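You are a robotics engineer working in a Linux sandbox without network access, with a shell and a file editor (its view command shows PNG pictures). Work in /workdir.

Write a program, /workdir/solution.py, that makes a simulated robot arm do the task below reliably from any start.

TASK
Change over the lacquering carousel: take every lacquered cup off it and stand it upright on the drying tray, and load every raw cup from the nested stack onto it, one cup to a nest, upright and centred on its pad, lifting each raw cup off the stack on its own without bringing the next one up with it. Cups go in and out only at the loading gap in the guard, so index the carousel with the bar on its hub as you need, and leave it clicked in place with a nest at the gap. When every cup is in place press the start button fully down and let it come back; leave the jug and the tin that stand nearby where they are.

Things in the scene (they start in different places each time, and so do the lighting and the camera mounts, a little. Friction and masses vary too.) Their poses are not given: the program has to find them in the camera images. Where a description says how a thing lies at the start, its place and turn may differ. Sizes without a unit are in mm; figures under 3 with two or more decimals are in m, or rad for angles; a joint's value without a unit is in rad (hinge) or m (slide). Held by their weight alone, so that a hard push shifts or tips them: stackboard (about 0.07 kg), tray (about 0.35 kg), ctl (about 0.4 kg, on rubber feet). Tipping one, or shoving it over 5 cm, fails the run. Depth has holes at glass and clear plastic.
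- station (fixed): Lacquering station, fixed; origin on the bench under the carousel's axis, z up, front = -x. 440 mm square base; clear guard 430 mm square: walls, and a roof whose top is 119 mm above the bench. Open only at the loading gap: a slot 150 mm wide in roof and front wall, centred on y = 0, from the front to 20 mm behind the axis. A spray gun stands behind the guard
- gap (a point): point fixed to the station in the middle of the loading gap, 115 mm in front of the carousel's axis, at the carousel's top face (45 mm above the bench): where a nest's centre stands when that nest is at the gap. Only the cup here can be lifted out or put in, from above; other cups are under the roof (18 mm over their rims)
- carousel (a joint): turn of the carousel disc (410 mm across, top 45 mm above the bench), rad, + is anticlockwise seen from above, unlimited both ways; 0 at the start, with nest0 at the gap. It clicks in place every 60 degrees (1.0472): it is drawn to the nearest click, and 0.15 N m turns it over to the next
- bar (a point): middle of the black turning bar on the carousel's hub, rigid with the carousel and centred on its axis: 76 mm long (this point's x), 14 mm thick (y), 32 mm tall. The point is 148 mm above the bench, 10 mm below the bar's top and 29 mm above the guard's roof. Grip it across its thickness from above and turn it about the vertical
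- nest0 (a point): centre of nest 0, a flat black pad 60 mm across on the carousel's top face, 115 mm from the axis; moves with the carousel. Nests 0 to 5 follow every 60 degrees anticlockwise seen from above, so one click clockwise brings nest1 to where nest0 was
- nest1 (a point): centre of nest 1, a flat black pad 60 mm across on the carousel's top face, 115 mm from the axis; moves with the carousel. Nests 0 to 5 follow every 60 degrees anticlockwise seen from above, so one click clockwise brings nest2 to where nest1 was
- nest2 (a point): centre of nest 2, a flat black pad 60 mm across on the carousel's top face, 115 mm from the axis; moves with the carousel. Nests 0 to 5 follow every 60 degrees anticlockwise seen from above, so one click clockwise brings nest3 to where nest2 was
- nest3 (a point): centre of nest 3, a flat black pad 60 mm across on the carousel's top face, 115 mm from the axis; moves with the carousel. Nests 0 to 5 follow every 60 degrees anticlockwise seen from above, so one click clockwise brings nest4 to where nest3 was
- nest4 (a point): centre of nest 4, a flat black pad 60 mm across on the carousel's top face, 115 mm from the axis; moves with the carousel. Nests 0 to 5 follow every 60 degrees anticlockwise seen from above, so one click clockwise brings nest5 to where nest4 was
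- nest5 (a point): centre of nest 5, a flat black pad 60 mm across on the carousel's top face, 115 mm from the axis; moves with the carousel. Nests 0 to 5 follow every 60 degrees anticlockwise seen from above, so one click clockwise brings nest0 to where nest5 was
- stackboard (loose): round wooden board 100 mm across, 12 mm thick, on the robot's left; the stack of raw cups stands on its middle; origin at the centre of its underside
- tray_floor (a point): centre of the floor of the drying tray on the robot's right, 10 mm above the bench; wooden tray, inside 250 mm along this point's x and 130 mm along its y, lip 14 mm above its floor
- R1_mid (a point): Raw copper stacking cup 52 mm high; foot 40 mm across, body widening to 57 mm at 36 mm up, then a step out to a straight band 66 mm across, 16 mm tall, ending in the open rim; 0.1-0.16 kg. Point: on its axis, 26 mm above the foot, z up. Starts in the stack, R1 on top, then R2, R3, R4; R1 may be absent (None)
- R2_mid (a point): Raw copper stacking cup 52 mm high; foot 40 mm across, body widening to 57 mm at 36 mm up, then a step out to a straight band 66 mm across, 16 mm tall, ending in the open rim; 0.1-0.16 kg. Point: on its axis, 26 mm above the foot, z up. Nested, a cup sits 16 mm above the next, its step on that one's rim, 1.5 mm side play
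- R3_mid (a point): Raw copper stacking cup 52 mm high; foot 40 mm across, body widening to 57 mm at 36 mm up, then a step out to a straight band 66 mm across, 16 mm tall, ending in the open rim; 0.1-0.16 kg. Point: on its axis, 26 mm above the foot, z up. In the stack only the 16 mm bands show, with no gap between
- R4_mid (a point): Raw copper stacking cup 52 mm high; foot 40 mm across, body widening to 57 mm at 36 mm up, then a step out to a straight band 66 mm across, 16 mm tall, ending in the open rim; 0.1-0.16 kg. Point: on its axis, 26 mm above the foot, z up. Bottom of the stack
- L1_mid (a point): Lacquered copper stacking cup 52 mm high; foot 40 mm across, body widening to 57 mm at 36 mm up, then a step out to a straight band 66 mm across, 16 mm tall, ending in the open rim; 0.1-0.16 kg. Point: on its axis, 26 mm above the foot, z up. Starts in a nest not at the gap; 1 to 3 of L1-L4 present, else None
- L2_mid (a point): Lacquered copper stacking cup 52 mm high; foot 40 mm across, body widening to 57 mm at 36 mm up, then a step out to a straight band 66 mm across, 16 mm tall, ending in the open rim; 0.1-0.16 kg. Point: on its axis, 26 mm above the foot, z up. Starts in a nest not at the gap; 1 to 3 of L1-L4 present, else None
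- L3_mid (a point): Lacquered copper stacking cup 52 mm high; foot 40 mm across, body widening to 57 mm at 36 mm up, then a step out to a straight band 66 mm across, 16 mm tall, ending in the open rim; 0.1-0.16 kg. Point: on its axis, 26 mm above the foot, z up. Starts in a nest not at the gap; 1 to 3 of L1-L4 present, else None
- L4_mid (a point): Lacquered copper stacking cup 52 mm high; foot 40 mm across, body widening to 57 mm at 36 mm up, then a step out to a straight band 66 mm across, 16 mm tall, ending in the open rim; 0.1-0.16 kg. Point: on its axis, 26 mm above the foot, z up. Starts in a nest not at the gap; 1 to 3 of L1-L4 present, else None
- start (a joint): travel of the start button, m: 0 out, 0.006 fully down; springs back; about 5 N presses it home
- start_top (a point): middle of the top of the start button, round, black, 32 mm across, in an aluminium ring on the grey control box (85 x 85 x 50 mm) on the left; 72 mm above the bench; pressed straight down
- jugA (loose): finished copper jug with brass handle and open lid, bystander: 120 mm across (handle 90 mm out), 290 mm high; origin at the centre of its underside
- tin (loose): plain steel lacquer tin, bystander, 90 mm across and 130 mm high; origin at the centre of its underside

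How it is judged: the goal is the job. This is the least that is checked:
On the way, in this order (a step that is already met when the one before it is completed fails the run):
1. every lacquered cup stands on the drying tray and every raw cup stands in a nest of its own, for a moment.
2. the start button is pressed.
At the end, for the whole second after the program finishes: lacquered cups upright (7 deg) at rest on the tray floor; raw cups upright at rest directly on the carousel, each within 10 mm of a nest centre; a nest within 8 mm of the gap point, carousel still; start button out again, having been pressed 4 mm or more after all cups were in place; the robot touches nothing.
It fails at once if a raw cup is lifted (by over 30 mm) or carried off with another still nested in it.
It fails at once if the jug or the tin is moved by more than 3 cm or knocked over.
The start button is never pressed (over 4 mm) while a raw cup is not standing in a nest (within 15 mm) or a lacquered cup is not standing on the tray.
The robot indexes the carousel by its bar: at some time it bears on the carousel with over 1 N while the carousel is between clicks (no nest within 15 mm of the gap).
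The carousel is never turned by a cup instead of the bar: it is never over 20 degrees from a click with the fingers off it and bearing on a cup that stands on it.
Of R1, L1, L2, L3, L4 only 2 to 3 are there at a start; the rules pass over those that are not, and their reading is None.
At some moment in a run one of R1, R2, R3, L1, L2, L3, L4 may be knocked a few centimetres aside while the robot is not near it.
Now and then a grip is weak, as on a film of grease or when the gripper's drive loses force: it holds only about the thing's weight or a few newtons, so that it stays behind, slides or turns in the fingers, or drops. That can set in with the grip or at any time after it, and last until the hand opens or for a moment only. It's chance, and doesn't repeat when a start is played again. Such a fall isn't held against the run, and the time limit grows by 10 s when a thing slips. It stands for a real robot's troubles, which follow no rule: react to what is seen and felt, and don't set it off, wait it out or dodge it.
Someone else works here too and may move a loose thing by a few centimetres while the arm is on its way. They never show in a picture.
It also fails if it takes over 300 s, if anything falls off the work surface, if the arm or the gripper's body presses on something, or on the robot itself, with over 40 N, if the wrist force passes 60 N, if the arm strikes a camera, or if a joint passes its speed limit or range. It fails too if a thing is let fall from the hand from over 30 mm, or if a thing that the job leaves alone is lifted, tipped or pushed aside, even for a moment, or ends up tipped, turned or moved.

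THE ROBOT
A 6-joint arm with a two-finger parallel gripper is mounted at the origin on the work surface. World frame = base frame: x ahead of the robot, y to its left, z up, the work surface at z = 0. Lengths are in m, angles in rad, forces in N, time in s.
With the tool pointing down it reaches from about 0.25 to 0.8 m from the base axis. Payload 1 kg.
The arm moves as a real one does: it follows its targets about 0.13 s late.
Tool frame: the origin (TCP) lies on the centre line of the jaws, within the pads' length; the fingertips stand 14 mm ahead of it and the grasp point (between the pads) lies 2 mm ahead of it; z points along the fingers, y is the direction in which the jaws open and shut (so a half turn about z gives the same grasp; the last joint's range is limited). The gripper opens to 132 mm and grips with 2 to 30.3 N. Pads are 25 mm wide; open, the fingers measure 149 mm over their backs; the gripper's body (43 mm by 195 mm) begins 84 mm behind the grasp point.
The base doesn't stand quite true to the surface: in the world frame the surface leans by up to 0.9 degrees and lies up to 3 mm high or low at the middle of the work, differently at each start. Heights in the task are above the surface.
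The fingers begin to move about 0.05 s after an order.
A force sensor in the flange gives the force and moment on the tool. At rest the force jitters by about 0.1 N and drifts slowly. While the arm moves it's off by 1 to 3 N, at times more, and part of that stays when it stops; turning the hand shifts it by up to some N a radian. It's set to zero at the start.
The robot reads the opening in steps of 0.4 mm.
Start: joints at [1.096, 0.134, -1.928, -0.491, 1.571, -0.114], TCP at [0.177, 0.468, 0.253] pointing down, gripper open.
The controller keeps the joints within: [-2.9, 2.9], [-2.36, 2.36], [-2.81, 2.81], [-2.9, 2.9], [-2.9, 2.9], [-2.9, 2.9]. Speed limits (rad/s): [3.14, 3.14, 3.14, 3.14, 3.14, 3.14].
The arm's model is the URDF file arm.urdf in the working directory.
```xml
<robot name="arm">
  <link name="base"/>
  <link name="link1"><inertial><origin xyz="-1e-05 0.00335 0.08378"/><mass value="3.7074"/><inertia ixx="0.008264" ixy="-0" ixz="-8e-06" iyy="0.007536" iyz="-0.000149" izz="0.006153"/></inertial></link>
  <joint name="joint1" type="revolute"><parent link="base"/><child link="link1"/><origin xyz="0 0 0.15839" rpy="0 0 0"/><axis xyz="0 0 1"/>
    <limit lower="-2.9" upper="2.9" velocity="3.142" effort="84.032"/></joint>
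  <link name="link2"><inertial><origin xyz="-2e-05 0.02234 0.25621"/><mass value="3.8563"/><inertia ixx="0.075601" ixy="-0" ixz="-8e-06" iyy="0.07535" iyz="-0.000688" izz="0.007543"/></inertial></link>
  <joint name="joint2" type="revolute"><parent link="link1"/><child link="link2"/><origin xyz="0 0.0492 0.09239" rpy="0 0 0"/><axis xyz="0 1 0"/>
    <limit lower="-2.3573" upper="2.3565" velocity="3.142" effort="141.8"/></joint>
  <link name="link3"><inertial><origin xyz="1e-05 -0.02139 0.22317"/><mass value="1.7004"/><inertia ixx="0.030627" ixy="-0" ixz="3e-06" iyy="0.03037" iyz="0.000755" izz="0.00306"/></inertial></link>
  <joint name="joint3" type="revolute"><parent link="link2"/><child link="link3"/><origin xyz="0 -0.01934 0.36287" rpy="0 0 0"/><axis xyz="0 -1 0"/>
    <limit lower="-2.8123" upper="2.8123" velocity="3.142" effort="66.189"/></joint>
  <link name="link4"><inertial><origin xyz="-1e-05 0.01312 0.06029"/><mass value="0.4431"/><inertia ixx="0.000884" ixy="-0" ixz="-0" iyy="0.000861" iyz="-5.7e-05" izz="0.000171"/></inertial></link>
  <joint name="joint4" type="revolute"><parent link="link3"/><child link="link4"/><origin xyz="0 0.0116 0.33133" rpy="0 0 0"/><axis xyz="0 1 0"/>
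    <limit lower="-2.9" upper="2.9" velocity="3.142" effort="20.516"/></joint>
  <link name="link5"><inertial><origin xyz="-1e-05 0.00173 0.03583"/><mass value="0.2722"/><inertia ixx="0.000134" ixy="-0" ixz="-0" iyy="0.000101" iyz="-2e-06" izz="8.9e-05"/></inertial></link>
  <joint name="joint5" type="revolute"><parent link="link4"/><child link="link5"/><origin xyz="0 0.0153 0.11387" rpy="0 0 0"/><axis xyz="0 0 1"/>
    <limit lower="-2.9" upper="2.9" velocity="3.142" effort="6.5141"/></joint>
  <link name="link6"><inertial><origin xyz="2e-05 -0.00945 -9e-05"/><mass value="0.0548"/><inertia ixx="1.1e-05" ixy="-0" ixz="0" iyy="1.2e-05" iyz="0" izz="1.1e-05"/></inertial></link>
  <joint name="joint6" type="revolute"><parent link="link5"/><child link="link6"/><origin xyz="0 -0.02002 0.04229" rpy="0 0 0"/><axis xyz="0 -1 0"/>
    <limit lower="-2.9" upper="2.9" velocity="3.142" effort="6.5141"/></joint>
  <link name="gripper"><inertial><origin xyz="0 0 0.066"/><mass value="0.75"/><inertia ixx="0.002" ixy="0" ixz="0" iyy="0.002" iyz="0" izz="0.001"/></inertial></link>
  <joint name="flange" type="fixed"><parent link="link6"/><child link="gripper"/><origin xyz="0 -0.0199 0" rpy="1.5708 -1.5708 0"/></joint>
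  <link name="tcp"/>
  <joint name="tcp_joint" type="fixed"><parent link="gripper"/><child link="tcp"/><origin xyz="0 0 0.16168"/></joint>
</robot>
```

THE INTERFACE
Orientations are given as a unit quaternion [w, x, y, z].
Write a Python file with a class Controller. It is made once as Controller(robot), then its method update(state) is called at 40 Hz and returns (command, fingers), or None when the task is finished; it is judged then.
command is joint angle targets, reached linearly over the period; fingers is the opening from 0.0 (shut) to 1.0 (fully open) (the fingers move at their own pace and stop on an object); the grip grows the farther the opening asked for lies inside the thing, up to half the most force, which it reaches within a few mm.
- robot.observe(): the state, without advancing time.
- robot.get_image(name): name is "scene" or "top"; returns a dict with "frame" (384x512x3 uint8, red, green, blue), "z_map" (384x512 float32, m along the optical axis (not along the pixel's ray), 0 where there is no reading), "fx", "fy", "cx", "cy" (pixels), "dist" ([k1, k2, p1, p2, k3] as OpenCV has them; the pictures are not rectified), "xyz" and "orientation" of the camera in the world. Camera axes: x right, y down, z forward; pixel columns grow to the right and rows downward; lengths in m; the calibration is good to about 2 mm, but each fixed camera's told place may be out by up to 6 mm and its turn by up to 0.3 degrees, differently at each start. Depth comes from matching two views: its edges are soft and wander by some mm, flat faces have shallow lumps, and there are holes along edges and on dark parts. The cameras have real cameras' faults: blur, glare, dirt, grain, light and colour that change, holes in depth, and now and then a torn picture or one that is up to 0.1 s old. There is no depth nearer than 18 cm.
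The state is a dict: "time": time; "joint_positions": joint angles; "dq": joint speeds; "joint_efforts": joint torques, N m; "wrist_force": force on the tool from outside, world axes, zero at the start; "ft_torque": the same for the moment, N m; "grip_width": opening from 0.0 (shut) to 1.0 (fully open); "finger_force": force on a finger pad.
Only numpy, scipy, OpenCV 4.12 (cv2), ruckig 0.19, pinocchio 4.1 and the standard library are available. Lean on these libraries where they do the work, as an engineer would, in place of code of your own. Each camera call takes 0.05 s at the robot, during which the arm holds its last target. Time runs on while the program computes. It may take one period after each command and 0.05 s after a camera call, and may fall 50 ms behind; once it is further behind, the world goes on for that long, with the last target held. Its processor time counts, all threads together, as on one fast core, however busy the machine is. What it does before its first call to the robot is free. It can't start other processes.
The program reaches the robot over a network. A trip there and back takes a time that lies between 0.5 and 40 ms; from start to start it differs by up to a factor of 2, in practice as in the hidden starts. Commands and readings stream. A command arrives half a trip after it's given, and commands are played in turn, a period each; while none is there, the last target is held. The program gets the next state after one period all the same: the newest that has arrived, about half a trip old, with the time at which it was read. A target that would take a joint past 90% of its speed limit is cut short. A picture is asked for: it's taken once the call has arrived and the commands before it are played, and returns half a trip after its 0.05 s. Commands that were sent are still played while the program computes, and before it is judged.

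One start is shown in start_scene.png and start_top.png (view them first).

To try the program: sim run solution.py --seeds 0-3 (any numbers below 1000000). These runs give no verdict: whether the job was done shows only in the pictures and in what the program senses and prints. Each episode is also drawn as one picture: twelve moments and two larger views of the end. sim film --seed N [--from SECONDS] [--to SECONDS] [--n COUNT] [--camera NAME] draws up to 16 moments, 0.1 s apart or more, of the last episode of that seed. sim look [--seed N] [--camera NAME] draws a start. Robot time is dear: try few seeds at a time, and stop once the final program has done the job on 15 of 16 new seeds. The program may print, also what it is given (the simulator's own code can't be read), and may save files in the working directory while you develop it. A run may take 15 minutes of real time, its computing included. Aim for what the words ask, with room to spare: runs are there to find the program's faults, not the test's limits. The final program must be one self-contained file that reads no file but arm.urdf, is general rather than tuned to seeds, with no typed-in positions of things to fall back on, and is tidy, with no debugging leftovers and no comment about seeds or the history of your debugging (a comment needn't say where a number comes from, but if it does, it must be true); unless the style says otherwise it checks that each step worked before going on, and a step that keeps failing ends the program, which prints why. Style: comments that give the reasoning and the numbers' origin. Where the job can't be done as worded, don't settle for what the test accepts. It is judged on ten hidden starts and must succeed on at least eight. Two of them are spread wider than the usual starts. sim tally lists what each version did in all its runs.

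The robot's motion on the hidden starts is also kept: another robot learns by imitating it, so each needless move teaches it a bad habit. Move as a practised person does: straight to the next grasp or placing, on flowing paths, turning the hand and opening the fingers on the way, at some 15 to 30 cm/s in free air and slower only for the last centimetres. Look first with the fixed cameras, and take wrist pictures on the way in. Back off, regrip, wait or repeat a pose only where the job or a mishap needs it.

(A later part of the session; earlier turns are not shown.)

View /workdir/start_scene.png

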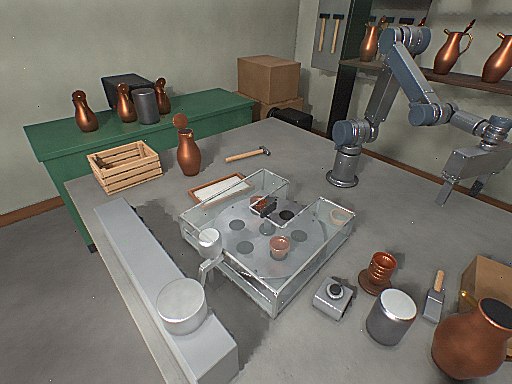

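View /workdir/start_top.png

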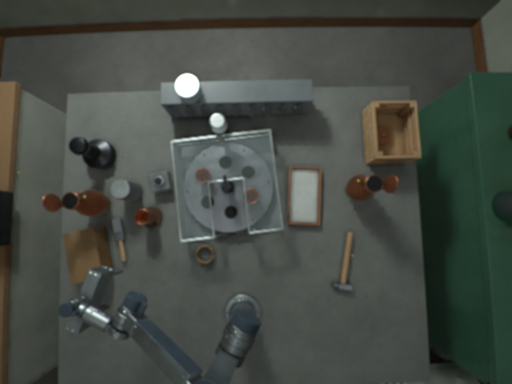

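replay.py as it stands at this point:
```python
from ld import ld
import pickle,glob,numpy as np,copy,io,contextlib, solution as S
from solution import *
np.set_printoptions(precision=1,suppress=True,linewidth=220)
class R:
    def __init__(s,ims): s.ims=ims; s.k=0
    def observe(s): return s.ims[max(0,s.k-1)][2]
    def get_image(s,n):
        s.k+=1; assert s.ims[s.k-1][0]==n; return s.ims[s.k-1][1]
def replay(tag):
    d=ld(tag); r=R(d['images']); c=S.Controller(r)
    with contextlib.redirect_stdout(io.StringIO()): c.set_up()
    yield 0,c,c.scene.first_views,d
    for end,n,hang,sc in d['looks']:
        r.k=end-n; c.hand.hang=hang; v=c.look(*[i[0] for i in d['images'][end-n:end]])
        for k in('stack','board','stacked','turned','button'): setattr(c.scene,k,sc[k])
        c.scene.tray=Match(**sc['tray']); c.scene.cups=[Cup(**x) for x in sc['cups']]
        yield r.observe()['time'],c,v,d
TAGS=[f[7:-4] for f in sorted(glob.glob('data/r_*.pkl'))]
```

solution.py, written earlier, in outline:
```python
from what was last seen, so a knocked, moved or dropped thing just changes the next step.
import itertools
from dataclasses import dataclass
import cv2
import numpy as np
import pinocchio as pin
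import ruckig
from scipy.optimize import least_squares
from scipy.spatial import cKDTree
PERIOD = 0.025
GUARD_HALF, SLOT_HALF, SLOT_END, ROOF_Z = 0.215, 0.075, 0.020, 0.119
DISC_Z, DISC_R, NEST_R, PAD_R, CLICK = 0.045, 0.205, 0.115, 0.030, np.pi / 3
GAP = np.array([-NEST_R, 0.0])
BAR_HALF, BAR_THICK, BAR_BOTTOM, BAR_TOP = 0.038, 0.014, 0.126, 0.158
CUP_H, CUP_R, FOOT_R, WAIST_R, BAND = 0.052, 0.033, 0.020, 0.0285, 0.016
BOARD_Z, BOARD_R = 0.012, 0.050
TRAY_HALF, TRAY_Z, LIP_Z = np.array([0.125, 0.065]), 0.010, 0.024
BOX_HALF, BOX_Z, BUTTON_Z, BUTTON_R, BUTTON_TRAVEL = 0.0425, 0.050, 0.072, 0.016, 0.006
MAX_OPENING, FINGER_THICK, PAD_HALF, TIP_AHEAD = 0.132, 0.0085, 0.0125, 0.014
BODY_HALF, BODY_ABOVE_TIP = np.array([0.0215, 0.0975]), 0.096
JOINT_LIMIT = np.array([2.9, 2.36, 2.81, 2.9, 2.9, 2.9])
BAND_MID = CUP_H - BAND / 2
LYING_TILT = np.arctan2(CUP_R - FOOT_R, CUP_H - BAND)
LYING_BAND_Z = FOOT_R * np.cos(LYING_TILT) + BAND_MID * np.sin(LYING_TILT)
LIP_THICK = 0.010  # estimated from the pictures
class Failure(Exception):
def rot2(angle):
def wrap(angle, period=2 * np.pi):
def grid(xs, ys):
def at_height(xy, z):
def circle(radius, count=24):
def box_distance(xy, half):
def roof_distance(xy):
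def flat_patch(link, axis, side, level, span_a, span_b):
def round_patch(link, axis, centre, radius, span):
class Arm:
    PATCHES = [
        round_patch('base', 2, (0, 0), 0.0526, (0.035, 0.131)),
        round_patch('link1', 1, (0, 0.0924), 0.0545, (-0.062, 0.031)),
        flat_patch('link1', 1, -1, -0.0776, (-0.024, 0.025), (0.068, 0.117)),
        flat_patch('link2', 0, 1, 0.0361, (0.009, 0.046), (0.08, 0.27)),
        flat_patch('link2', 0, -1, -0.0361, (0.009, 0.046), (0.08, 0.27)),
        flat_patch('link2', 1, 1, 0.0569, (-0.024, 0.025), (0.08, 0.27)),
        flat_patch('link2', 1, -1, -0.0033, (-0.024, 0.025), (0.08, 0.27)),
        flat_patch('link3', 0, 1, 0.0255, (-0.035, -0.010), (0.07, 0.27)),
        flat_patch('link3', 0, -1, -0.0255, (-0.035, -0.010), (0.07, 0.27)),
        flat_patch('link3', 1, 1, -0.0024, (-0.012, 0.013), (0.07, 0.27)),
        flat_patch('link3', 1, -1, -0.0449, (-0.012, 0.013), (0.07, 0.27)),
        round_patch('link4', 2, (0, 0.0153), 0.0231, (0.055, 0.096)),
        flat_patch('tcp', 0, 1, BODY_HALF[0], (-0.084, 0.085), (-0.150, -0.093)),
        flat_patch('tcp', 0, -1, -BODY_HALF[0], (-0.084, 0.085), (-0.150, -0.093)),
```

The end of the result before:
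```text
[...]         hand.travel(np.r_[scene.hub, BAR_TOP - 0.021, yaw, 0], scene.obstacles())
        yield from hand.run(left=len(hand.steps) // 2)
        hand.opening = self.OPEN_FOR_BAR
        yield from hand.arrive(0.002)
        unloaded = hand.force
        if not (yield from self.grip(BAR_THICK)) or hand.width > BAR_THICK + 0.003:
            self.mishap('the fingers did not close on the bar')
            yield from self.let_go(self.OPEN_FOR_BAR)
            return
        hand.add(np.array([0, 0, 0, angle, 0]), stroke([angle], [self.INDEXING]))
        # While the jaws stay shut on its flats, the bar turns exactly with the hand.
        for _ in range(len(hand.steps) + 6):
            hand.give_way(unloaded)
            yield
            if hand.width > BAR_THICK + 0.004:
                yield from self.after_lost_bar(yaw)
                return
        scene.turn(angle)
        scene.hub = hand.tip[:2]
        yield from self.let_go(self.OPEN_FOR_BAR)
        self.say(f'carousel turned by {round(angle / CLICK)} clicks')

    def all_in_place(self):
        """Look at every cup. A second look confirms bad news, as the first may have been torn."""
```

```bash
cd /workdir; cat > t8.py <<'E'
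from replay import *
import solution
orig=solution.spot_cup; last=[]
def spy(*a,**k):
    m=orig(*a,**k); last.append(m); return m
solution.spot_cup=spy
A=[];B=[]
for tag in ('189a23c3','190e99c3','19f730a9','1a0396d3','1b9a48fe','1b565bfd','18f58c67','191c9ea2','195cf698','1992124e'):
  for t,c,v,d in replay(tag):
    sc=c.scene; tip=c.arm.tip(c.robot.observe()['joint_positions'])
    if t and tip[1]<-.25 and c.hand.hang:
        m=find_tray(v,sc.tray.xy,.05,sc.tray.yaw+np.radians([-5,0,5]),.005,[k.rings() for k in sc.cups if k.on_tray]); print(tag,'%.1f tray'%t,len(v),sum(k.on_tray for k in sc.cups),(m.xy-sc.tray.xy)*1e3,'%.1f %.2f %.2f'%(np.degrees(m.yaw-sc.tray.yaw),m.score,m.sight))
    if len(v)==2 and tip[1]>.2 and t:
        for k in sc.cups:
            p=k.xy.copy(); sc.see_cup(v,k); m=last[-1]; (B if k.on_tray else A).append(m.score)
            if m.score<1.5: print('   LOW',tag,t,k.on_tray,p*1e3,(m.xy-p)*1e3,'%.2f %.2f'%(m.score,m.sight))
print(np.percentile(A,[0,5,50]),np.percentile(B,[0,5,50]))
E
export OMP_NUM_THREADS=1 OPENBLAS_NUM_THREADS=1; python3 t8.py
```

```text
189a23c3 15.2 tray 1 0 [0.7 1.7] 0.3 1.65 0.47
189a23c3 45.8 tray 1 1 [-0.1 -0.3] 0.0 1.30 0.70
190e99c3 14.8 tray 1 0 [-0.4  0.1] -0.3 2.80 0.55
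190e99c3 32.4 tray 1 1 [-0.4 -0.2] -0.2 2.75 0.76
190e99c3 50.9 tray 1 2 [3.1 2.1] 1.1 0.80 0.32
19f730a9 24.9 tray 1 0 [0.1 0.7] 0.2 2.81 0.51
19f730a9 43.0 tray 1 1 [-0.  -0.1] -0.1 3.01 0.70
1a0396d3 14.8 tray 1 0 [-19.4  -9.3] 0.3 2.72 0.53
1a0396d3 15.5 tray 1 0 [-0.2 -0.1] 0.1 2.83 0.54
1a0396d3 32.9 tray 1 1 [-0.1 -0. ] -0.1 3.03 0.72
1b9a48fe 15.0 tray 1 0 [-0.8  0.6] 0.1 2.77 0.56
1b9a48fe 32.9 tray 1 1 [ 0.3 -0.1] -0.1 3.00 0.74
1b565bfd 14.4 tray 1 0 [-15.4 -27.3] 0.3 2.05 0.53
1b565bfd 15.3 tray 1 0 [-0.  -0.1] 0.2 2.47 0.54
1b565bfd 42.5 tray 1 1 [-0.5  0.4] -0.2 2.61 0.70
18f58c67 24.7 tray 1 0 [-12.4  20.9] -0.2 2.16 0.51
18f58c67 25.6 tray 1 0 [-0.3 -0. ] -0.1 2.81 0.57
191c9ea2 14.9 tray 1 0 [18.3 -6.4] -0.3 2.09 0.55
191c9ea2 15.8 tray 1 0 [-0.1  0.1] 0.3 2.49 0.60
191c9ea2 33.8 tray 1 1 [-0.5 -0.7] -0.1 2.44 0.76
191c9ea2 52.4 tray 1 2 [3.  1.6] 0.8 0.80 0.31
195cf698 14.8 tray 1 0 [0.3 0.3] 0.1 2.50 0.49
1992124e 15.2 tray 1 0 [-0.2  0.2] 0.2 2.81 0.45
1992124e 33.4 tray 1 1 [-0.2 -0.5] -0.2 2.89 0.69
1992124e 63.6 tray 1 2 [21.6  2.3] 0.6 0.24 0.17
1992124e 63.7 tray 2 2 [0.4 1.3] 0.3 1.68 0.69
[1.6 3.4 4.3] [1.5 2.  4.6]
```

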